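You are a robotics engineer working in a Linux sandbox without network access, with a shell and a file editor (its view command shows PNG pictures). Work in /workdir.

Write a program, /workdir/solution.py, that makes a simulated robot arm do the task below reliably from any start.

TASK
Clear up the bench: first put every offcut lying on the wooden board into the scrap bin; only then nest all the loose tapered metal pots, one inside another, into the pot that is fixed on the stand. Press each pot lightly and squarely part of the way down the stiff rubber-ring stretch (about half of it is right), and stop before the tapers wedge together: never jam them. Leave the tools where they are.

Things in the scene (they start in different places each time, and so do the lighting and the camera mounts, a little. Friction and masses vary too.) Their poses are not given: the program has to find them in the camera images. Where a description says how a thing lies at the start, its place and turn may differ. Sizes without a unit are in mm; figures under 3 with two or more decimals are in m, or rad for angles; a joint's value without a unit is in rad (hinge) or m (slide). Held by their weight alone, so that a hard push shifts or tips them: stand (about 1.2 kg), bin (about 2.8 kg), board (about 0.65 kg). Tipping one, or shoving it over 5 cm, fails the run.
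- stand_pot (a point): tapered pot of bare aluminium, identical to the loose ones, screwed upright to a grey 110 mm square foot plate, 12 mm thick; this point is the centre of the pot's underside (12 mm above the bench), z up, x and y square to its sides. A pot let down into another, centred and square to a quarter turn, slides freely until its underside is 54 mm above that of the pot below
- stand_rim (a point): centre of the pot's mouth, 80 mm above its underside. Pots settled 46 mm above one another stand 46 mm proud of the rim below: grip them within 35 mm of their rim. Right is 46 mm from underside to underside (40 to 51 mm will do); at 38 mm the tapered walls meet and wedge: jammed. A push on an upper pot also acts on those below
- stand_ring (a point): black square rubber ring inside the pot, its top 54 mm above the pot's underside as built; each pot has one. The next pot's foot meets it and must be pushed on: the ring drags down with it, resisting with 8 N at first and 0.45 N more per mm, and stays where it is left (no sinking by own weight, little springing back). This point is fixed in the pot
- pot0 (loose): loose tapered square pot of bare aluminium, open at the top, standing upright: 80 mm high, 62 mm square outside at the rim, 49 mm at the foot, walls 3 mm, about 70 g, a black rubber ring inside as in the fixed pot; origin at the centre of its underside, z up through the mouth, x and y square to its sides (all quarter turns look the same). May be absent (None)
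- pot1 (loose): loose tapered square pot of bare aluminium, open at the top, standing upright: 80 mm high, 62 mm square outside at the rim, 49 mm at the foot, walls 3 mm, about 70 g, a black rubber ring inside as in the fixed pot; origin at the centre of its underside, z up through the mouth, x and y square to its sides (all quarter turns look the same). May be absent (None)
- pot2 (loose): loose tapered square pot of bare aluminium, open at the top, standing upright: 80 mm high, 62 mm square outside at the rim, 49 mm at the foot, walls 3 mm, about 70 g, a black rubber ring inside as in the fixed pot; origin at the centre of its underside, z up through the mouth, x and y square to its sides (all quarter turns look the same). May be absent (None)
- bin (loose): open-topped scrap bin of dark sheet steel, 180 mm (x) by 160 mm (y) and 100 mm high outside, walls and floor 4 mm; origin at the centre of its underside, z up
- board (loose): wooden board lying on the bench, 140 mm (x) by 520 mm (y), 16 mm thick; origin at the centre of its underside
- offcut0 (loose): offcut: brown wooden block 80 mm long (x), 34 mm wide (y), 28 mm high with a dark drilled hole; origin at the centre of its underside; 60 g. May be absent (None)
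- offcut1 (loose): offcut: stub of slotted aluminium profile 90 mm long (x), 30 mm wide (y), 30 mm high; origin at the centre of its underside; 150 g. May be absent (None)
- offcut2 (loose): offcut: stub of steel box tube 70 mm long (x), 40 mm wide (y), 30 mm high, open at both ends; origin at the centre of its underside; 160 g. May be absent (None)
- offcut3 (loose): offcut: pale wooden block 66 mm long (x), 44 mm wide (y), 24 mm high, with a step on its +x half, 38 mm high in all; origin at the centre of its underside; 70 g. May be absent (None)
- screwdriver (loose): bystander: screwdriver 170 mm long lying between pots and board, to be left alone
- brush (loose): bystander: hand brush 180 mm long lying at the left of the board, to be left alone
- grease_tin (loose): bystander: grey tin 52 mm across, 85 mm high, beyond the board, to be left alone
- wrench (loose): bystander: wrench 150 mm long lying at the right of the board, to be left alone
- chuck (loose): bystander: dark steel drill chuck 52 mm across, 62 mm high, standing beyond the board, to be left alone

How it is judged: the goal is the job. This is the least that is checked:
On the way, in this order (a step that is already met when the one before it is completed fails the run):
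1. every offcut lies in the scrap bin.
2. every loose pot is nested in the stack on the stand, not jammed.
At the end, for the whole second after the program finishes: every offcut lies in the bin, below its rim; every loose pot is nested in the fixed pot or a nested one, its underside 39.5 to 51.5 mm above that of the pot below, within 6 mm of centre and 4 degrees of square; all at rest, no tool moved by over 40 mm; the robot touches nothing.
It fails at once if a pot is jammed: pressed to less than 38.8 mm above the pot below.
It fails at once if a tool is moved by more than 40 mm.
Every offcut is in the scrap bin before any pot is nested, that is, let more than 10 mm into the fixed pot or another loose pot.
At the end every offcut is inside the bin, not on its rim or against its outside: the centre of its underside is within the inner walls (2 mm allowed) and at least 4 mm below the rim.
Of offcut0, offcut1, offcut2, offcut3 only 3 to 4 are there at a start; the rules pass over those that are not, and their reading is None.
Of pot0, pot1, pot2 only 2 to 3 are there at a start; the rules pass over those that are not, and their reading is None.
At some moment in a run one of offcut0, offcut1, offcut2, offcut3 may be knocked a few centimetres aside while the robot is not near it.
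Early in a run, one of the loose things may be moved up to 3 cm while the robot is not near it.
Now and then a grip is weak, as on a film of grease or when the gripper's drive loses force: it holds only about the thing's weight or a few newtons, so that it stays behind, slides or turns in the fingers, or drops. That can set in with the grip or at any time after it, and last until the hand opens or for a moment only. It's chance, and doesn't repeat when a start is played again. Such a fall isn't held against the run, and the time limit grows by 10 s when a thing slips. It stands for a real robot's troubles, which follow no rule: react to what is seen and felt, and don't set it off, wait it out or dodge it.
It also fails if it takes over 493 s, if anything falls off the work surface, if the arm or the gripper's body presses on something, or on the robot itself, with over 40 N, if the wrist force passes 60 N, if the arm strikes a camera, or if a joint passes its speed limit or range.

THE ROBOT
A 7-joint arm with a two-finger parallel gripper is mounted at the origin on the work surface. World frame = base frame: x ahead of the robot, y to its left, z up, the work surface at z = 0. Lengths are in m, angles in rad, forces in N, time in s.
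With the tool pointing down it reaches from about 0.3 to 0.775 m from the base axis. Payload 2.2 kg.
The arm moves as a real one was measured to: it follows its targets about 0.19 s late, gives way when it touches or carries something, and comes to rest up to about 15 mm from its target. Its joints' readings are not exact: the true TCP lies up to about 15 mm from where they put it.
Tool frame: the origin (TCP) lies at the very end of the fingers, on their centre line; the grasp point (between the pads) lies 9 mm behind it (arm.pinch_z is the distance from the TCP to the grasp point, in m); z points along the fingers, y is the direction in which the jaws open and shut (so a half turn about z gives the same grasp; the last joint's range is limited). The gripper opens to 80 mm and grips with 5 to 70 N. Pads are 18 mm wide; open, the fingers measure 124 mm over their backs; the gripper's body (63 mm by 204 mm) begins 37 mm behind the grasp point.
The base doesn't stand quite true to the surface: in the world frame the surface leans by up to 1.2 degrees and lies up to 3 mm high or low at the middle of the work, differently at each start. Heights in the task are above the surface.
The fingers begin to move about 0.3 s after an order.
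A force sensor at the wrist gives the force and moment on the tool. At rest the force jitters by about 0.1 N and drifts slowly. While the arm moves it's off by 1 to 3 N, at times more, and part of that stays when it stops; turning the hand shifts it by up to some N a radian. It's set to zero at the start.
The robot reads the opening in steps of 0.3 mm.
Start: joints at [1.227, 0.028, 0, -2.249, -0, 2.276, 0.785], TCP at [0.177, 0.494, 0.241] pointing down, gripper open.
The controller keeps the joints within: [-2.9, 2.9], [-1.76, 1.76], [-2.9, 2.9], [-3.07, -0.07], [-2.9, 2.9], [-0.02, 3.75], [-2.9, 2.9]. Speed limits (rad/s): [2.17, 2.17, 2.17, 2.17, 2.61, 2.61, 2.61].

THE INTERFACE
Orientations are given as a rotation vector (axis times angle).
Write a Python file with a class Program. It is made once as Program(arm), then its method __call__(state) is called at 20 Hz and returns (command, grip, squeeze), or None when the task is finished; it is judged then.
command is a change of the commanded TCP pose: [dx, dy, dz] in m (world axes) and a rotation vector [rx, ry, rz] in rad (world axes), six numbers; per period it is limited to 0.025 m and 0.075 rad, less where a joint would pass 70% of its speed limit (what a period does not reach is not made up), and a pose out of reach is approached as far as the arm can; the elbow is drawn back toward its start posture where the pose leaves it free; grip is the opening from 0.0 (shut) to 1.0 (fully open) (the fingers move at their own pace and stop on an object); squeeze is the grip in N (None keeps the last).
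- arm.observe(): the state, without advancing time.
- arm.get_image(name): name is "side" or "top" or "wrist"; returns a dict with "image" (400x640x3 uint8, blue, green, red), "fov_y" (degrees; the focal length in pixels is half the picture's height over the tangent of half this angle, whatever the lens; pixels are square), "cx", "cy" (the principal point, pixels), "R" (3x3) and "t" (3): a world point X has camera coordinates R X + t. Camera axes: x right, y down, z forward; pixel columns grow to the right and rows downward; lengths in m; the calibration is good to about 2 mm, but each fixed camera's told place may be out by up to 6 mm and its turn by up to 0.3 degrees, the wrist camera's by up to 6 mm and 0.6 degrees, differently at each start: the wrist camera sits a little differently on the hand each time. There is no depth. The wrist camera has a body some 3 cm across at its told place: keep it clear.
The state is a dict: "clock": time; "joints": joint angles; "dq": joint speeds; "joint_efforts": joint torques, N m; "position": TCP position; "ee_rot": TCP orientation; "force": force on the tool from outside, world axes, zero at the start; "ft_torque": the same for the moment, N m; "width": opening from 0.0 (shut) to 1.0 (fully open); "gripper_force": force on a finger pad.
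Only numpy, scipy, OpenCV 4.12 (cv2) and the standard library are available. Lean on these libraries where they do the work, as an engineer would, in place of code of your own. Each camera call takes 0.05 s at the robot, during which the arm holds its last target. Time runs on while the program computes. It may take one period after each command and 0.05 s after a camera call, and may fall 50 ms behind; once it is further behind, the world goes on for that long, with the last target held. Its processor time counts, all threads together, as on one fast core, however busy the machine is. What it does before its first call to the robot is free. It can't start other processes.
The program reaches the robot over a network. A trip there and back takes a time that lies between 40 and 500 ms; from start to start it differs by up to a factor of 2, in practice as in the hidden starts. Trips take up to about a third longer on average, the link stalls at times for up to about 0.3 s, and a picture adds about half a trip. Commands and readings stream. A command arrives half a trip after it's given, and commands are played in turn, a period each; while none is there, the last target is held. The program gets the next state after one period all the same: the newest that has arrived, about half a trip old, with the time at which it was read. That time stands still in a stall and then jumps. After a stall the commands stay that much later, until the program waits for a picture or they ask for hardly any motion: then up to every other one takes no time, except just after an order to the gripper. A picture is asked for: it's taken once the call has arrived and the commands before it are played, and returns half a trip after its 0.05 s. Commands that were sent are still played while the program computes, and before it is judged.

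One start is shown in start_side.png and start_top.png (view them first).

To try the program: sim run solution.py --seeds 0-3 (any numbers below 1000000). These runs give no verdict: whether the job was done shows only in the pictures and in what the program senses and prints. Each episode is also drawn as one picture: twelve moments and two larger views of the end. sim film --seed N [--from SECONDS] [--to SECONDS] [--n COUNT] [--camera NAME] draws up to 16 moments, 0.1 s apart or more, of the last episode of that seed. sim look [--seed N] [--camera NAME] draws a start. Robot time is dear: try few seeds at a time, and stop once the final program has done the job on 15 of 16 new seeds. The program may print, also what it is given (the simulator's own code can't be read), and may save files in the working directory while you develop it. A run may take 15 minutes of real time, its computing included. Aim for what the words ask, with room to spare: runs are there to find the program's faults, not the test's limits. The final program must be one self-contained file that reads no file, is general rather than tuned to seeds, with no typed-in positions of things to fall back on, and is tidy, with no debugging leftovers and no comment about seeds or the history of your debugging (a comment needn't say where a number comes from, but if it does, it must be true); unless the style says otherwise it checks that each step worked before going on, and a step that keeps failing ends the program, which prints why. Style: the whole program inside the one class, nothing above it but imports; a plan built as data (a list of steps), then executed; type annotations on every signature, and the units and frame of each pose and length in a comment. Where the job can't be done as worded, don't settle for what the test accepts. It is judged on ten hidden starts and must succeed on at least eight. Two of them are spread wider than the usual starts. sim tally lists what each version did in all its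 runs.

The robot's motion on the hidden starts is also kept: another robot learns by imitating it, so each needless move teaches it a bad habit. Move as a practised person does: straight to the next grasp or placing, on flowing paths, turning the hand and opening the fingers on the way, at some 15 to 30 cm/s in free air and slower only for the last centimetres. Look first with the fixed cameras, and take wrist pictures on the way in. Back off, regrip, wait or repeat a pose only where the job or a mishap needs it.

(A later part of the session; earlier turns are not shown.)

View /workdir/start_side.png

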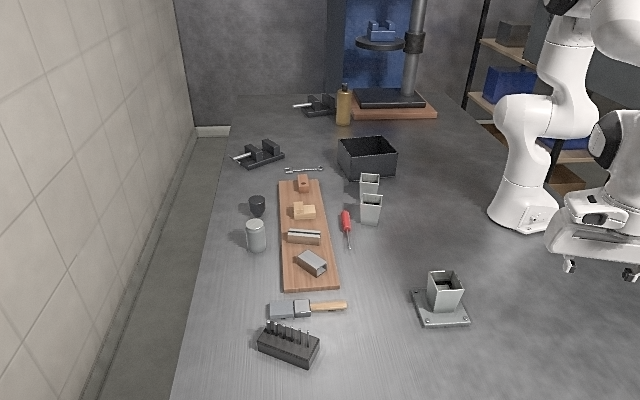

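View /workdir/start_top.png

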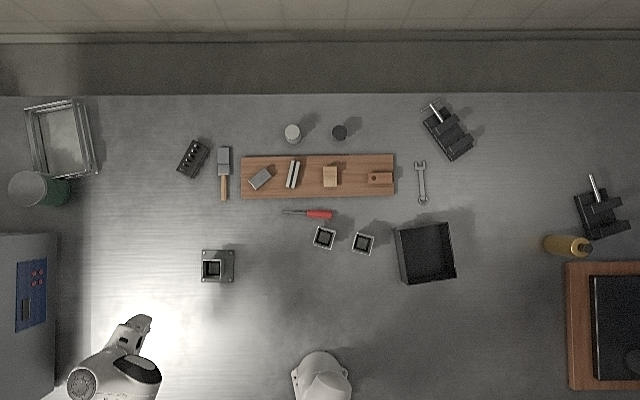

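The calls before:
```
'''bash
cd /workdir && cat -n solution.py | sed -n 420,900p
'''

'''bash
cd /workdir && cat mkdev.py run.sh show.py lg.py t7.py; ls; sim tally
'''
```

```text
   420	        if self.seat is None:
   421	            raise self.Mishap("the stack is not where it was")
   422	        return held
   423	
   424	    def line_up(self, held: np.ndarray) -> Iterator[np.ndarray]:
   425	        """Bring the foot of the held pot (hand frame) down to the stack's mouth, centred."""
   426	        proud = min(self.in_seat(self.aim, held)[2] - 0.004, self.POT_HEIGHT + 0.02)
   427	        yield from self.follow(self.hand_over(self.seat, held, proud), arrive=self.CREEP)
   428	        centred = 0
   429	        for count in range(120):
   430	            foot = self.in_seat(self.hand(), held, self.POT_HEIGHT)
   431	            centred = centred + 1 if np.abs(foot[:2]).max() < 0.0017 and foot[2] < 0.016 else 0
   432	            if proud <= self.POT_HEIGHT + 0.003 and centred >= 3:
   433	                print("gate", count, foot * 1000)
   434	                return
   435	            proud = max(proud - self.CREEP * self.PERIOD, self.POT_HEIGHT + 0.003)
   436	            self.aim = self.hand_over(self.seat, held, proud)
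   437	            yield self.command(0.7)
   438	        raise self.Mishap("the arm does not settle over the stack")
   439	
   440	    def press(self, held: np.ndarray) -> Iterator[np.ndarray]:
   441	        """Push the held pot (hand frame) down the stack until it is seated, then ease off, as the arm would spring
   442	        forward on letting go. Returns the height, m above the stack's mouth, at which the ring was felt."""
   443	        tare, free_trim = np.mean(self.forces, 0)[2], self.trim
   444	        proud, ring, trouble = self.in_seat(self.aim, held)[2], self.RING_MEETS, None
   445	        felt = self.in_stack is not None
   446	        for count in range(400):
   447	            now = self.in_seat(self.hand(), held)[2]
   448	            push = np.mean(list(self.forces)[-3:], 0)[2] - tare
   449	            if push < 2:
   450	                free_trim = self.trim
   451	            if push > 4 and not felt and abs(now - self.RING_MEETS) < 0.003:
   452	                ring, felt = now, True
   453	            goal = max(ring - self.RING_MEETS + self.SEATED, self.gripped_pose()[2] + 0.003)   # fingertips clear the rim below
   454	            if count % 6 == 0:
   455	                print("  %.2f cmd %.1f now %.1f F %.1f" % (self.state["clock"], proud * 1000, now * 1000, push), (self.in_seat(self.hand(), held, 0.08)[:2] * 1000).round(1), round(self.state["width"] * 80, 1))
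   456	            if push > 3 and now > self.RING_MEETS + 0.008:
   457	                trouble = "its foot caught on the way in"
   458	            if trouble or now < goal + 0.0012 or push > self.PUSH_LIMIT:
   459	                break
   460	            speed = self.CREEP if proud > ring - 0.016 else np.clip(2.5 * (now - goal - 0.001), 0.005, 0.012)
   461	            proud -= speed * self.PERIOD
   462	            self.aim = self.hand_over(self.seat, held, proud)
   463	            yield self.command(np.array([1, 1, 0, 1, 1, 1]) * 0.7)
   464	        rest, loaded_trim = now + 0.012 if trouble else now - 0.002, self.trim
   465	        for share in np.arange(1, 7) / 6:
   466	            self.aim = self.hand_over(self.seat, held, proud + share * (rest - proud))
   467	            self.trim = loaded_trim + share * (free_trim - loaded_trim)
   468	            yield self.command(0.0)
   469	        if trouble:
   470	            raise self.Mishap(trouble)
   471	        print("pressed: ring %.1f now %.1f push %.1f" % (ring * 1000, now * 1000, push))
   472	        return ring
   473	
   474	    # ------------------------------------------------------------------ the wrist camera
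   475	
   476	    def calibrate_wrist(self) -> None:
   477	        """Find where the wrist camera really sits on the hand from how it sees the open fingertips."""
   478	        self.remount = np.eye(4)
   479	        view = self.picture("wrist")
   480	        told = view.to_camera @ self.frame(self.hand())
   481	        view.place(told)
   482	        rating, pose = self.seek(self.rater(view, self.fingers), np.zeros(6), (0.007, 0.007, 0.008), (0.001, 0.001, 0.002),
   483	                                 (2.0, 1.3, 0.7))
   484	        pose = self.polish(view, self.fingers, pose, (0.003, 0.003, 0.003, 0.004, 0.002, 1e-4))
   485	        self.mount = told @ self.frame(pose) if rating > 0.4 else told
   486	        self.remount = self.mount @ np.linalg.inv(told)
   487	
   488	    def sight_mouth(self, view: Program.View, guess: np.ndarray, reach: tuple[float, ...]) -> tuple[float, np.ndarray]:
   489	        """Rating and pose, arm frame, of a pot's mouth within reach (x, y, z in m, yaw in rad) of a guess."""
   490	        pose = self.seek(self.rater(view, self.mouth_and_ring), guess, reach, (0.003, 0.003, 0.006, 0.08), (2.5, 1.5, 1.0, 0.7))[1]
   491	        pose = self.polish(view, self.mouth, pose, (0.01, 0.01, 0.01, 0.1, 0.008, 0.008))
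   492	        return float(self.match(view, self.mouth_and_ring, pose[None], 0.7)[0]), pose
   493	
   494	    def sight(self, thing: Program.Thing) -> np.ndarray:
   495	        """Find a pot or an offcut below the hand, close to its known pose or else farther off and turned.
   496	        Updates that pose and the shift between the frames; returns the pose in the arm frame."""
   497	        view, guess = self.picture("wrist"), thing.pose + self.shift
   498	        rate = self.offcut_rater(view, thing.name, thing.shape)
   499	        for reach in ((0.021, 0.021, 0.012, 0.16), (0.06, 0.06, 0, thing.shape.turn / 2)):
   500	            if thing in self.pots:
   501	                rating, pose = self.sight_mouth(view, guess, reach)
   502	            else:
   503	                pose = self.seek(rate, guess, reach, (0.003, 0.003, 0.006, 0.08) if reach[2] else (0.004, 0.004, 0.008, 0.16), (2.5, 1.5, 1.0, 0.7))[1]
   504	                pose = self.polish(view, thing.shape, pose, (0.01, 0.01, 0.005, 0.1, 0.02, 0.02))
   505	                rating = rate(pose[None], 0.7)[0]
   506	            print("sight", thing.name, round(rating, 2), ((pose - guess) * 1000).round(1))
   507	            if rating > 0.42:
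   508	                if np.linalg.norm((pose - guess)[:2]) < 0.025 and reach[2]:
   509	                    self.shift[:3] = pose[:3] - thing.pose[:3]
   510	                thing.pose = np.r_[pose[:4], 0, 0] - self.shift
   511	                return pose
   512	        thing.astray = True
   513	        raise self.Mishap("it is not where it was")
   514	
   515	    def gripped_pose(self) -> np.ndarray:
   516	        """Rough pose, hand frame, of the held pot: by its taper, the fingers' opening tells how deep it sits."""
   517	        depth = 0.023 + (0.0599 - self.state["width"] * self.JAWS) * 80 / 13
   518	        return self.raised(np.zeros(6), float(np.clip(depth, 0.008, 0.045)))
   519	
   520	    def sight_held(self, view: Program.View, shape: Program.Shape, guess: np.ndarray) -> np.ndarray:
   521	        """Pose, hand frame, of the pot between the fingers, fitted by those edges that `shape` has.
   522	        The view is left in the hand frame."""
   523	        view.place(self.mount)
   524	        view.unhidden = np.ones(view.tone.shape[:2], np.float32)
   525	        tilt = 0.12 if shape is self.pot else 0.0
   526	        rating, pose = self.seek(self.rater(view, shape), guess, (0.012, 0, 0.008, 0, 0, tilt),
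   527	                                 (0.001, 0.001, 0.002, 0, 0, tilt / 3), (2.5, 1.5, 0.7))
   528	        pose = self.polish(view, shape, pose, (0.01, 0.003, 0.01, 0.02, 0.02, 0.005 + tilt / 3))
   529	        print("held", round(rating, 2), (pose * 1000).round(1), round(guess[2] * 1000, 1))
   530	        return pose
   531	
   532	    # ------------------------------------------------------------------ moving
   533	
   534	    def hand(self) -> np.ndarray:
   535	        """The hand's pose, arm frame, as last read."""
   536	        transform = np.eye(4)
   537	        transform[:3, :3] = Rotation.from_rotvec(self.state["ee_rot"]).as_matrix() * [1, -1, -1]
   538	        transform[:3, 3] = self.state["position"]
   539	        return self.pose_of(transform, np.pi / 4 + self.state["joints"][0] - self.state["joints"][6])
   540	
   541	    def in_flight(self, early: float, late: float) -> np.ndarray:
   542	        """The commanded poses (n, 6), oldest first, that the last reading may be answering, give or take some s."""
   543	        due = self.state["clock"] - self.trip - self.LAG - 1.5 * self.PERIOD
   544	        times = np.array([time for time, _ in self.sent])
   545	        first, last = np.maximum(np.searchsorted(times, [due - late, due + early], "right") - 1, 0)
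   546	        return np.array([pose for _, pose in self.sent])[first:last + 1]
   547	
   548	    def command(self, adapt: float | np.ndarray = 1.0) -> np.ndarray:
   549	        """The command that takes the target to the aim. The trim learns, per coordinate as far as `adapt` says,
   550	        by how much the arm has been missing its target beyond what its lateness explains."""
   551	        self.watch_grip()
   552	        targets, hand = self.in_flight(0.12, 0.2), self.hand()
   553	        slack = np.array([0.0003] * 3 + [0.003] * 3)
   554	        wanted = 0.85 * self.trim
   555	        if np.linalg.norm((targets[-1] - targets[0]) * self.METRIC) < 0.028:   # at speed, the joints' lags blur the miss
   556	            wanted = np.clip(wanted, targets.min(0) - hand - slack, targets.max(0) - hand + slack)
   557	        limit = np.array([0.015] * 3 + [0.04] * 3)
   558	        self.trim = np.clip(self.trim + 0.25 * adapt * (wanted - self.trim), -limit, limit)
   559	        (time, last), target = self.sent[-1], self.aim + self.trim
   560	        self.sent.append((max(time + self.PERIOD, self.state["clock"]), target))
   561	        turn = self.frame(target)[:3, :3] @ self.frame(last)[:3, :3].T
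   562	        return np.r_[target[:3] - last[:3], Rotation.from_matrix(turn).as_rotvec()]
   563	
   564	    def hold(self, seconds: float) -> Iterator[np.ndarray]:
   565	        """Stay put."""
   566	        for _ in range(round(seconds / self.PERIOD)):
   567	            yield self.command(0.0)
   568	
   569	    def obstacles(self, skip: Program.Thing | None = None) -> np.ndarray:
   570	        """Points (n, 3), m, world frame, around the top of everything that stands on the bench."""
   571	        points = []
   572	        for thing in [self.bin, self.stack, *self.tools, *self.pots, *self.offcuts]:
   573	            if thing is not skip:
   574	                x, y, z = thing.shape.size
   575	                corners = self.loop(x / 2, y / 2, z)
   576	                rim = np.linspace(corners, np.roll(corners, -1, 0), int(max(x, y) / 0.012), endpoint=False).reshape(-1, 3)
   577	                if thing in self.tools:
   578	                    rim = thing.shape.edges[:, 0]
   579	                points.append(self.put(thing.pose, rim))
   580	        return np.concatenate(points)
   581	
   582	    def clearance(self, poses: np.ndarray, points: np.ndarray, opening: float) -> np.ndarray:
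   583	        """Least distance, m, from the hand and its load at each of the poses (n, 6) to the points, in one frame."""
   584	        frames = np.array([self.frame(pose) for pose in poses])
   585	        x, y, z = np.moveaxis((points - frames[:, None, :3, 3]) @ frames[:, :3, :3], -1, 0)
   586	        parts = [(np.abs(x) - 0.011, np.abs(np.abs(y) - opening / 2 - 0.01) - 0.01, -z),    # fingers
   587	                 (np.abs(x) - 0.0315, np.abs(y) - 0.102, 0.046 - z),                        # gripper body
   588	                 (np.abs(x - 0.06) - 0.035, np.abs(y + 0.014) - 0.025, 0.07 - z),           # wrist camera
   589	                 (np.abs(x) - 0.06, np.abs(y) - 0.06, 0.11 - z)]                            # wrist
   590	        if self.load is not None:
   591	            parts.append((np.abs(x) - self.load[0], np.abs(y) - self.load[1], self.load[2] - z))
   592	        gaps = np.array(parts)
   593	        return (np.linalg.norm(np.maximum(gaps, 0), axis=1) + np.minimum(gaps.max(1), 0)).min((0, 2))
   594	
   595	    @staticmethod
   596	    def rounded(corners: list[np.ndarray], radius: float) -> np.ndarray:
   597	        """Poses (n, 6) along a polyline of poses whose corners are rounded over up to `radius`, m."""
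   598	        path, u = [corners[0][None]], np.linspace(0, 1, 25)[:, None]
   599	        for i in range(1, len(corners) - 1):
   600	            ends = []
   601	            for j in (i - 1, i + 1):
   602	                share = 0.85 if j in (0, len(corners) - 1) else 0.5
   603	                leg = corners[j] - corners[i]
   604	                ends.append(corners[i] + leg * min(share, radius / (np.linalg.norm(leg[:3]) + 1e-9)))
   605	            path.append((1 - u) ** 2 * ends[0] + 2 * u * (1 - u) * corners[i] + u ** 2 * ends[1])
   606	        return np.concatenate(path + [corners[-1][None]])
   607	
   608	    @classmethod
   609	    def resample(cls, path: np.ndarray, spacing: float) -> tuple[np.ndarray, float]:
   610	        """Evenly spaced poses along a path, and their spacing, m."""
   611	        along = np.r_[0, np.cumsum(np.linalg.norm(np.diff(path, axis=0) * cls.METRIC, axis=1) + 1e-9)]
   612	        even = np.linspace(0, along[-1], int(along[-1] / spacing) + 3)
   613	        return np.column_stack([np.interp(even, along, column) for column in path.T]), even[1]
   614	
   615	    def travel(self, goal: np.ndarray, slow: float = 0.0, opening: float | None = None) -> Iterator[np.ndarray]:
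   616	        """Move the hand to a pose on the lowest, roundest arch that keeps clear; set the `opening`, m, on the way."""
   617	        points = self.obstacles(self.carried) + self.shift[:3]
   618	        start, upward, self.rise = self.raised(self.aim, self.rise), 0.015 * (self.rise > 0), 0.0
   619	        width = self.opening if self.carried is None else self.carried.shape.size[1]
   620	        floor = 0.06 - (0.0 if self.load is None else self.load[2])
   621	        best = np.inf, np.array([goal])
   622	        for level in max(floor, min(start[2], goal[2])) + 0.015 * np.arange(16):
   623	            corners = [self.raised(start, max(level - start[2], upward)), self.raised(goal, max(level - goal[2], 0.02))]
   624	            for radius in (0.2, 0.08, 0.03):
   625	                arch = self.rounded([start, *corners, goal], radius)
   626	                path, spacing = self.resample(arch, 0.015)
   627	                room = self.clearance(path, points, width)
   628	                needed = np.minimum(0.022, np.minimum(*(room[end] - 0.003 + 0.6 * np.linalg.norm(path[:, :2] - path[end, :2], axis=1)
   629	                                                        for end in (0, -1))))
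   630	                cost = spacing * len(path) + 0.003 / radius + 30 * np.maximum(needed - room, 0).max()
   631	                if cost < best[0]:
< truncated lines 213-289 >
...linalg.norm(normals, axis=1, keepdims=True)
   709	        return [edge for i in range(4) for edge in ((top[i], foot[i], 0, normals[i], normals[i - 1]),
   710	                                                    (foot[i], foot[(i + 1) % 4], 0, normals[i], normals[i]))]
   711	
   712	    @classmethod
   713	    def wire(cls, size: tuple[float, float, float], turn: float, edges: list[tuple],
   714	             piece: float = 0.045) -> Program.Shape:
   715	        """A wire model whose edges are cut into pieces no longer than `piece`, m."""
   716	        rows = []
   717	        for a, b, sign, one, other in edges:
   718	            cuts = np.linspace(a, b, int(np.ceil(np.linalg.norm(b - a) / piece - 1e-6)) + 1)
   719	            rows += [((p, q), sign, (one, other)) for p, q in zip(cuts, cuts[1:])]
   720	        return cls.Shape(size, turn, *(np.array(column, np.float32) for column in zip(*rows)))
   721	
   722	    def build_shapes(self) -> None:
   723	        """Wire models of the things and the fingertips; m, origins at the underside unless said otherwise."""
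   724	        loop, outline, walls, wire = self.loop, self.outline, self.walls, self.wire
   725	
   726	        def block(x: float, y: float, z: float) -> list[tuple]:
   727	            return outline(loop(x / 2, y / 2, z)) + walls(loop(x / 2, y / 2, z), loop(x / 2, y / 2, 0))
   728	
   729	        def disc(radius: float, z: float, count: int, x: float = 0.0) -> np.ndarray:
   730	            angles = np.arange(count) * 2 * np.pi / count
   731	            return np.c_[x + radius * np.cos(angles), radius * np.sin(angles), np.full(count, z)]
   732	
   733	        # Pots have their origin at the centre of the mouth. The top camera blurs the rim into a bright line.
   734	        size, quarter = (0.062, 0.062, 0.0), np.pi / 2
   735	        rim, inner, foot = loop(0.031, 0.031, 0), loop(0.028, 0.028, 0), loop(0.0245, 0.0245, -self.POT_HEIGHT)
   736	        plate = outline(loop(0.055, 0.055, -self.POT_HEIGHT))
   737	        ring = []
   738	        for corners, sign in ((loop(0.0232, 0.0232, -0.026), -1), (loop(0.0163, 0.0163, -0.026), 1)):
   739	            for (a, b, *_), lip in zip(outline(corners), inner):         # seen only over the rim's inner lip
   740	                normal = np.cross(lip - a, b - a) / np.linalg.norm(np.cross(lip - a, b - a))
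   741	                ring.append((a, b, sign, normal, normal))
   742	        mouth = outline(rim) + outline(inner, -1)
   743	        self.pot = wire(size, quarter, mouth + walls(rim, foot), 0.021)
   744	        self.mouth = wire(size, quarter, mouth, 0.016)
   745	        self.mouth_and_ring = wire(size, quarter, mouth + ring, 0.025)
   746	        self.pot_corners = np.r_[rim, foot]
   747	        self.pot_from_top = wire(size, quarter, outline(loop(0.033, 0.033, 0), 1) + outline(loop(0.027, 0.027, 0), -1)
   748	                                 + outline(loop(0.016, 0.016, -0.026), 1), 0.07)
   749	        self.pot_from_side = wire(size, quarter, outline(rim) + walls(rim, foot))
   750	        self.stand_from_top = wire(size, quarter, plate, 0.055)
   751	        self.stand_from_side = wire(size, quarter, outline(rim) + walls(rim, foot) + plate, 0.055)
   752	
   753	        self.board_shape = wire((0.14, 0.52, 0.016), np.pi, outline(loop(0.07, 0.26, 0.016), 2), 0.07)
   754	        self.bin_shape = wire((0.18, 0.16, 0.1), np.pi, block(0.18, 0.16, 0.1), 0.06)
   755	        self.bin_rim = wire((0.18, 0.16, 0.1), np.pi, outline(loop(0.09, 0.08, 0.1)) + outline(loop(0.086, 0.076, 0.1)))
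   756	        self.tool_shapes = {"tin": wire((0.052, 0.052, 0.085), 0.0, outline(disc(0.025, 0.085, 10), 1)),
   757	                            "chuck": wire((0.052, 0.052, 0.062), 0.0, outline(disc(0.025, 0.062, 10), -1))}
   758	        low, high = loop(0.018, 0.022, 0.024, -0.015), loop(0.015, 0.022, 0.038, 0.018)
   759	        self.offcut_shapes = {
   760	            "profile": wire((0.09, 0.03, 0.03), np.pi, block(0.09, 0.03, 0.03) + outline(loop(0.045, 0.004, 0.03), -1)[1::2]),
   761	            "tube": wire((0.07, 0.04, 0.03), np.pi, block(0.07, 0.04, 0.03)),
   762	            "stepped block": wire((0.066, 0.044, 0.038), 2 * np.pi, outline(high) + outline(low)[1:]
   763	                                  + walls(np.r_[high[:2], low[2:]], loop(0.033, 0.022, 0))),
   764	            "drilled block": wire((0.08, 0.034, 0.028), 2 * np.pi,
   765	                                  block(0.08, 0.034, 0.028) + outline(disc(0.0085, 0.028, 6, self.HOLE), -1))}
   766	
   767	        # How else a fallen offcut may lie.
   768	        def box(x: float, y: float, z: float) -> Program.Shape:
   769	            return wire((x, y, z), np.pi, block(x, y, z))
   770	
   771	        flank = np.array([[0.033, -0.019, 0.044], [0.033, 0.019, 0.044], [0.003, 0.019, 0.044],
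   772	                          [0.003, 0.005, 0.044], [-0.033, 0.005, 0.044], [-0.033, -0.019, 0.044]])
   773	        self.tumbled_shapes = {
   774	            "profile": [],
   775	            "tube": [box(0.07, 0.03, 0.04)],
   776	            "stepped block": [wire((0.066, 0.038, 0.044), 2 * np.pi, outline(flank * [1, side, 1])) for side in (1, -1)]
   777	            + [box(0.063, 0.044, 0.032)],
   778	            "drilled block": [box(0.08, 0.034, 0.028), box(0.08, 0.028, 0.034)]}
   779	
   780	        # One open fingertip, mm, hand frame: the tip's front edge, the seam between black pad and white finger
   781	        # (front, top), the finger's back, the pad's face and the finger's end.
   782	        marks = [((8.7, 40.5, 4.7), (8.7, 48.5, 4.7), -1), ((8.7, 49.2, 4.7), (8.5, 49.3, 18.2), -1),
   783	                 ((8.2, 48.7, 18.4), (1.0, 47.7, 20.0), -1), ((8.8, 54.3, 4.7), (9.0, 54.4, 18.2), 1),
   784	                 ((-2.0, 40.0, 2.7), (-8.0, 40.0, 2.7), 0), ((9.0, 49.5, 4.2), (9.0, 53.5, 4.2), 1)]
   785	        up = np.array([0.0, 0.0, 1.0])
   786	        self.fingers = wire((0.018, 0.08, 0.018), 0.0, [
   787	            (np.array(a) * [1, side, 1] / 1000, np.array(b) * [1, side, 1] / 1000, sign * side, up, up)
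   788	            for a, b, sign in marks for side in (1, -1)])
   789	
   790	    # ------------------------------------------------------------------ matching wire models to pictures
   791	
   792	    @staticmethod
   793	    def contrast(slopes: np.ndarray, normals: np.ndarray, sign: np.ndarray) -> np.ndarray:
   794	        """Height of the step across an edge, from sampled slopes (..., 4) and unit normals (..., 2)."""
   795	        light = slopes[..., 0] * normals[..., 0] + slopes[..., 2] * normals[..., 1]
   796	        warmth = slopes[..., 1] * normals[..., 0] + slopes[..., 3] * normals[..., 1]
   797	        return np.where(sign == 0, np.sqrt(light ** 2 + warmth ** 2),
   798	                        np.maximum(np.where(sign == 2, warmth, light * sign), 0))
   799	
   800	    @staticmethod
   801	    def facing(shape: Program.Shape, eye: np.ndarray) -> np.ndarray:
   802	        """Weights (n, edges), 0 for hidden edges, for cameras at eye (n, 3), m, in the shape's frame."""
   803	        ahead = eye @ shape.faces.reshape(-1, 3).T - (shape.faces * shape.edges[:, :1]).sum(-1).ravel()
   804	        ahead = np.maximum(ahead[:, 0::2], ahead[:, 1::2]) / np.linalg.norm(eye, axis=1, keepdims=True)
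   805	        return np.clip(4 * ahead - 0.2, 0, 1) * np.where(shape.faces[:, 0, 2] > 0.9, 1, 0.5).astype(np.float32)
   806	
   807	    def match(self, view: Program.View, shape: Program.Shape, poses: np.ndarray, blur: float) -> np.ndarray:
   808	        """How well, 0 to 1, a picture shows all of a shape's edges at each of the poses (n, 6), view's frame."""
   809	        if len(poses) > 1500:
   810	            return np.concatenate([self.match(view, shape, poses[i:i + 1500], blur) for i in range(0, len(poses), 1500)])
   811	        turns = np.zeros((len(poses), 3, 3), np.float32)
   812	        turns[:, 0, 0] = turns[:, 1, 1] = np.cos(poses[:, 3])
   813	        turns[:, 1, 0], turns[:, 0, 1], turns[:, 2, 2] = np.sin(poses[:, 3]), -np.sin(poses[:, 3]), 1
   814	        if poses[:, 4:].any():
   815	            turns = Rotation.from_rotvec(np.c_[poses[:, 4:], np.zeros(len(poses))]).as_matrix().astype(np.float32) @ turns
   816	        seen = self.facing(shape, np.einsum("nji,nj->ni", turns, (view.eye - poses[:, :3]).astype(np.float32)))
   817	        used = seen.any(0)
   818	        if not used.any():
   819	            return np.zeros(len(poses))
   820	        ends = shape.edges[used].reshape(-1, 3) @ turns.transpose(0, 2, 1) + poses[:, None, :3].astype(np.float32)
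   821	        pixels = view.project(ends).reshape(len(poses), -1, 2, 2)
   822	        start = np.ascontiguousarray(pixels[:, :, 0])
   823	        along = np.ascontiguousarray(pixels[:, :, 1] - pixels[:, :, 0])
   824	        length = np.sqrt(along[..., 0] ** 2 + along[..., 1] ** 2) + 1e-6
   825	        normals = np.stack([along[..., 1] / length, -along[..., 0] / length], -1)
   826	        slopes = sum(view.sample(view.slope(blur), start + share * along) for share in (0.125, 0.375, 0.625, 0.875))
   827	        step = self.contrast(slopes / 4, normals, shape.sign[used])
   828	        weights = seen[:, used] * np.minimum(length / 4, 1) + 1e-6
   829	        if view.unhidden is not None:                                    # a hidden edge counts little, and as faint
   830	            shown = view.sample(view.unhidden, start + 0.2 * along)[..., 0] * view.sample(view.unhidden, start + 0.8 * along)[..., 0]
   831	            step, weights = shown * step + (1 - shown) * 0.06, weights * (0.25 + 0.75 * shown)
   832	        return np.exp((weights * np.log(0.15 + step / (step + 0.15))).sum(1) / weights.sum(1)) - 0.15
   833	
   834	    def rater(self, view: Program.View, shape: Program.Shape) -> Callable[[np.ndarray, float], np.ndarray]:
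   835	        """`match` for one picture and one shape."""
   836	        return lambda poses, blur: self.match(view, shape, poses, blur)
   837	
   838	    @staticmethod
   839	    def lattice(pose: np.ndarray, reach: tuple[float, ...], step: tuple[float, ...]) -> np.ndarray:
   840	        """Poses (n, 6) within reach of a pose, a step apart, in its first coordinates (m, rad)."""
   841	        counts = [int(np.ceil(r / s - 1e-6)) if s else 0 for r, s in zip(reach, step)]
   842	        axes = [np.arange(-n, n + 1) * s for n, s in zip(counts, step)] + [np.zeros(1)] * (6 - len(counts))
   843	        return pose + np.stack(np.meshgrid(*axes, indexing="ij"), -1).reshape(-1, 6)
   844	
   845	    def climb(self, rate: Callable[[np.ndarray, float], np.ndarray], poses: np.ndarray, step: tuple[float, ...],
   846	              blurs: tuple[float, ...], keep: int = 20) -> tuple[float, np.ndarray]:
   847	        """Beam search, ever finer, from poses a step (m, rad) apart: the best rating and its pose."""
   848	        moves = self.lattice(np.zeros(6), step, step)
   849	        scores = rate(poses, blurs[0])
   850	        for blur in blurs[1:]:
   851	            moves = moves / 2
   852	            poses = (poses[np.argsort(-scores)[:keep], None] + moves).reshape(-1, 6)
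   853	            poses = poses[np.unique((poses @ np.sqrt([2, 3, 5, 7, 11, 13])).round(9), return_index=True)[1]]
   854	            scores = rate(poses, blur)
   855	        return float(scores.max()), poses[scores.argmax()]
   856	
   857	    def seek(self, rate: Callable[[np.ndarray, float], np.ndarray], pose: np.ndarray, reach: tuple[float, ...],
   858	             step: tuple[float, ...], blurs: tuple[float, ...]) -> tuple[float, np.ndarray]:
   859	        """The best rating and pose within reach (m, rad) of a pose."""
   860	        return self.climb(rate, self.lattice(pose, reach, step), step, blurs)
   861	
   862	    def peaks(self, rate: Callable[[np.ndarray, float], np.ndarray], poses: np.ndarray, step: tuple[float, ...],
   863	              blurs: tuple[float, ...], count: int, apart: float) -> list[tuple[float, np.ndarray]]:
   864	        """The best (rating, pose) pairs, refined, that lie at least `apart`, m, from one another."""
   865	        scores, found = rate(poses, blurs[0]) if len(poses) else np.zeros(0), []
   866	        while len(found) < count and len(poses):
   867	            near = np.linalg.norm(poses[:, :2] - poses[scores.argmax(), :2], axis=1) < apart
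   868	            found.append(self.climb(rate, poses[near][np.argsort(-scores[near])[:16]], step, blurs, 16))
   869	            poses, scores = poses[~near], scores[~near]
   870	        return sorted(found, key=lambda pair: -pair[0])
   871	
   872	    def polish(self, view: Program.View, shape: Program.Shape, pose: np.ndarray, slack: tuple[float, ...]) -> np.ndarray:
   873	        """Least-squares fit of a shape's edges from a close pose; slack (m, rad): how far each coordinate may be off."""
   874	        prior, scale = pose.copy(), np.array(slack)
   875	        points = shape.edges[:, :1] + np.array([0.2, 0.5, 0.8])[:, None] * (shape.edges[:, 1:] - shape.edges[:, :1])
   876	        for reach in (3.0, 2.0, 1.5):                                   # pixels searched across each edge
   877	            seen = self.facing(shape, (np.linalg.inv(self.frame(pose))[:3] @ np.r_[view.eye, 1])[None])[0]
   878	            pixels = view.project(self.put(pose, points))
   879	            along = (pixels[:, 2] - pixels[:, 0])[:, None]
   880	            normals = along[..., ::-1] * [1, -1] / (np.linalg.norm(along, axis=-1, keepdims=True) + 1e-6)
   881	            shifts = np.arange(-reach, reach + 0.1, 0.25)
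   882	            across = pixels[:, :, None] + shifts[:, None] * normals[:, :, None]
   883	            slopes = sum(view.sample(view.slope(0.7), across + slide * along[:, :, None])
   884	                         for slide in (-0.2, -0.1, 0, 0.1, 0.2)) / 5
   885	            step = self.contrast(slopes, normals[:, :, None], shape.sign[:, None, None])
   886	            peak, height = step.argmax(-1), step.max(-1)
   887	            crest = np.maximum(step - 0.8 * height[..., None], 0) + 1e-9
   888	            found = pixels + ((crest * shifts).sum(-1) / crest.sum(-1))[..., None] * normals
   889	            weights = seen[:, None] * height / (height + 0.1) * (peak > 0) * (peak < len(shifts) - 1)
   890	            if view.unhidden is not None:
   891	                weights = weights * view.sample(view.unhidden, pixels)[..., 0]
   892	
   893	            def misfit(change: np.ndarray) -> np.ndarray:
   894	                off = ((view.project(self.put(prior + change * scale, points)) - found) * normals).sum(-1)
   895	                return np.r_[(weights * off).ravel(), 0.5 * change]
   896	
   897	            pose = prior + scale * least_squares(misfit, (pose - prior) / scale, loss="soft_l1", f_scale=0.4, max_nfev=6).x
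   898	        return pose
   899	
   900	    # ------------------------------------------------------------------ the fixed cameras
```

```text
# builds dev.py: the solution plus logging of states and pictures
import sys
s=open('solution.py').read()
s+='''

import pickle, time as _t, traceback
_Base = Program
class _Arm:
    def __init__(s, arm, pics): s.a, s.pics, s.pinch_z = arm, pics, arm.pinch_z
    def observe(s): return s.a.observe()
    def get_image(s, n):
        c = s.a.get_image(n); s.pics.append(dict(c, name=n, st=s.a.observe())); return c
class Program(_Base):
    def __init__(s, arm):
        np.set_printoptions(suppress=True, precision=3, linewidth=200)
        s._pics, s._log, s._fits = [], [], []
        super().__init__(_Arm(arm, s._pics))
        s._inner = s.commands; s.commands = s._all()
    def polish(s, view, shape, pose, slack):
        out = super().polish(view, shape, pose, slack)
        s._fits.append((len(s._pics) - 1, view.project(s.put(out, shape.edges))[s.facing(shape, (np.linalg.inv(s.frame(out))[:3] @ np.r_[view.eye, 1])[None])[0] > 0]))
        return out
    def _all(s):
        try:
            yield from s._inner
            print('END %.1f' % s.state['clock'])
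            s.picture('top'); s.picture('side')
            yield from s._inspect()
        except Exception:
            print(traceback.format_exc())
        f = 'data/run_%d.pkl' % _t.time_ns(); pickle.dump((s._log, s._pics, s._fits), open(f, 'wb')); print('LOG', f)
    def _inspect(s):
        if not hasattr(s, 'stack') or s.carried is not None: return
        top = (s.stack.pose + s.shift if s.seat is None else s.seat).copy(); n = round((s.stack.pose[2] - .092) / .046)
        yaw = top[3]
        d = np.array([np.cos(yaw), np.sin(yaw)])
        g = np.r_[top[:2] + .02 * d, top[2] + .06, yaw, -.15 * d[1], .15 * d[0]]
        yield from s.follow(s.raised(s.aim, .02)); yield from s.travel(g); yield from s.hold(.3)
        v = s.picture('wrist')
        r, p = s.sight_mouth(v, top, (.012, .012, .012, .08)); zs = [p[2]]; rs = [r]
        rim, mid = s.loop(.031, .031, 0), s.loop(.0282, .0282, -.035); up = np.array([0, 0, 1.])
        inner = s.loop(.028, .028, 0); w = s.walls(rim, mid)
        sh = s.wire((0, 0, 0), 0, s.outline(rim)[:1] + [w[0], w[2]] + s.outline(inner, -1)[:1], .021)
        for k in range(n):
            q = p.copy(); q[:3] = s.put(p, np.array([0, 0, zs[-1] - .046 - p[2]]))
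            r, q = s.seek(s.rater(v, sh), q, (.001, .002, .01, .04), (.0005, .0005, .001, .02), (1.3, .7, .7))
            q = s.polish(v, sh, q, (.001, .002, .01, .03, .003, .003)); zs.append(q[2]); rs.append(r)
        print('INSPECT spacing top->down', -np.diff(zs) * 1000, 'ratings', np.array(rs), 'top', (p - top) * 1000)
    def __call__(s, st):
        r = super().__call__(st)
        s._log.append(dict(st, aim=s.aim.copy(), trim=s.trim.copy(), hand=s.hand(), g=s.opening))
        return r
'''
if len(sys.argv)>1: s+=open(sys.argv[1]).read()
open('dev.py','w').write(s)
#!/bin/bash
python3 mkdev.py $2; sim run dev.py --seeds $1 > out.txt 2>&1
awk '/^seed [0-9]+:/{gsub(":","",$2); s=$2} /LOG/{print "mv "$2" data/r"s".pkl"}' out.txt | sh
cat out.txt
from u import *
import sys
log,pics,fits=load(f'data/r{sys.argv[1]}.pkl')
sel=[i for i,p in enumerate(pics) if p['name']=='wrist'] if len(sys.argv)<3 else eval(sys.argv[2])
ims=[]
for i in sel:
    im=pics[i]['image'].copy()
    for k,es in fits:
        if k==i%len(pics):
            for e in es: cv2.line(im,*[tuple((np.clip(q,-2000,2000)*16).astype(int).tolist()) for q in e],(0,255,0),1,cv2.LINE_AA,4)
    cv2.putText(im,'%d %.1f'%(i,pics[i]['st']['clock']),(5,20),0,.6,(0,255,255),2);ims.append(im)
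n=3
while len(ims)%n: ims.append(ims[0]*0)
cv2.imwrite('pics/a.png',np.vstack([np.hstack(ims[i:i+n]) for i in range(0,len(ims),n)]))
from u import *
import sys
np.set_printoptions(suppress=True,precision=1,linewidth=220,floatmode='fixed')
log,pics,fits=load(f'data/r{sys.argv[1]}.pkl');a,b=map(float,sys.argv[2:4]);k=int(sys.argv[4]) if len(sys.argv)>4 else 2
for l in [l for l in log if a<=l['clock']<=b][::k]:
    print('%.2f'%l['clock'],'aim',l['aim'][:4]*1e3,'err',(l['hand']-l['aim'])*1e3,'trim',l['trim']*1e3,'F',l['force'],'g %.0f w %.1f gf %.0f'%(l['g']*1e3,l['width']*80,l['gripper_force']))
from t6 import *
def wview(run,i):
    log,pics,fits=load(f'data/r{run}.pkl')
    c=pics[2];s=c['st'];H=np.eye(4);H[:3,:3]=Rot.from_rotvec(s['ee_rot']).as_matrix()*[1,-1,-1];H[:3,3]=s['position']
    told=T(c)@H;v=P.View(c,told)
    r,q=p.seek(p.rater(v,p.fingers),np.zeros(6),(.007,.007,.008),(.001,.001,.002),(2.,1.3,.7));q=p.polish(v,p.fingers,q,(.003,.003,.003,.004,.002,1e-4))
    mount=told@p.frame(q);v=P.View(pics[i],mount@np.linalg.inv(told)@T(pics[i]));v.im=pics[i]['image'];v.mount=mount
    return v,p.pose_of(np.linalg.inv(v.to_camera)@mount,0)
def rect(v,pose,z,h=.05):
    g=p.lattice(np.zeros(6),(h,h),(.0002,.0002))[:,:3].reshape(501,501,3)[::-1,::-1]+[0,0,z]
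    im=v.sample(v.im,v.project(p.put(pose,g)));im=(255*(im/255)**.7).astype(np.uint8)
    for k in range(0,501,50): im[k,::4]=im[::4,k]=(0,255,0)
    return im
if __name__=='__main__':
  ims=[]
  for run,i,dims in [(1,10,(.08,.034,.028)),(2,3,(.08,.034,.028)),(5,3,(.08,.034,.028)),(3,10,(.08,.034,.028))]:
    v,h=wview(run,i);x,y,z=dims
    sh=p.wire(dims,0,p.outline(p.loop(x/2,y/2,z))+p.walls(p.loop(x/2,y/2,z),p.loop(x/2,y/2,0)))
    r,q=p.seek(p.rater(v,sh),np.r_[h[:2],.022,h[3],0,0],(.02,.02,.008,.1),(.0015,.0015,.004,.03),(1.5,1,.7));print(r,q);ims.append(rect(v,q,z))
  for run,i in [(1,3),(3,8),(4,8)]:
    v,h=wview(run,i);sh=p.wire(dims,0,p.outline(p.loop(.0165,.022,.024,-.0165))[1:]+p.outline(p.loop(.0165,.022,.038,.0165))[:2]+p.outline(p.loop(.0165,.022,.038,.0165))[3:])
    r,q=max([p.seek(p.rater(v,sh),np.r_[h[:2],.022,h[3]+k,0,0],(.02,.02,.008,.1),(.0015,.0015,.004,.03),(1.5,1,.7)) for k in (0,np.pi)],key=lambda x:x[0]);print(r,q);ims.append(rect(v,q,.038))
  for run,i in [(1,12),(1,13),(3,13),(3,15),(5,10)]:
    v,h=wview(run,i);g=np.r_[h[:2],h[2]-.05,h[3],0,0] if i!=13 else np.r_[p.put(h,np.array([.05,0,-.101])),h[3],0,0]
    r,q=p.seek(p.rater(v,p.mouth),g,(.016,.016,.012,.12),(.001,.001,.004,.03),(1.5,1,.7));q=p.polish(v,p.pot,q,(.01,.01,.01,.1,.01,.01));print(r,q);ims.append(rect(v,q,-.026))
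  cv2.imwrite('pics/a.png',np.vstack([np.hstack(ims[i:i+4]) for i in range(0,12,4)]))
data
dev.py
ident.py
ident2.py
lg.py
log0.txt
mkdev.py
out.txt
pics
probe0.py
probe1.py
run.sh
show.py
solution.py
start_side.png
start_top.png
t1.py
t2.py
t3.py
t4.py
t5.py
t6.py
t7.py
t8.py
u.py
v.py
v1.py
v2.py
vis.py
version 1, probe0.py: 2 runs, on seeds 0-1; peak wrist force 0 N, highest fall 0 mm
version 2, probe0.py: 14 runs, on seeds 2-15; peak wrist force 0 N, highest fall 0 mm
version 3, probe1.py: 1 runs, on seeds 0; peak wrist force 2 N, highest fall 0 mm
version 4, probe0.py: 24 runs, on seeds 16-39; peak wrist force 0 N, highest fall 0 mm
version 5, dev.py: 1 runs, on seeds 1; peak wrist force 28 N, highest fall 100 mm
version 6, dev.py: 4 runs, on seeds 2-5; peak wrist force 32 N, highest fall 45 mm
version 7, dev.py: 4 runs, on seeds 2,5-7; peak wrist force 18 N, highest fall 33 mm
The program as it stands hasn't run.
```

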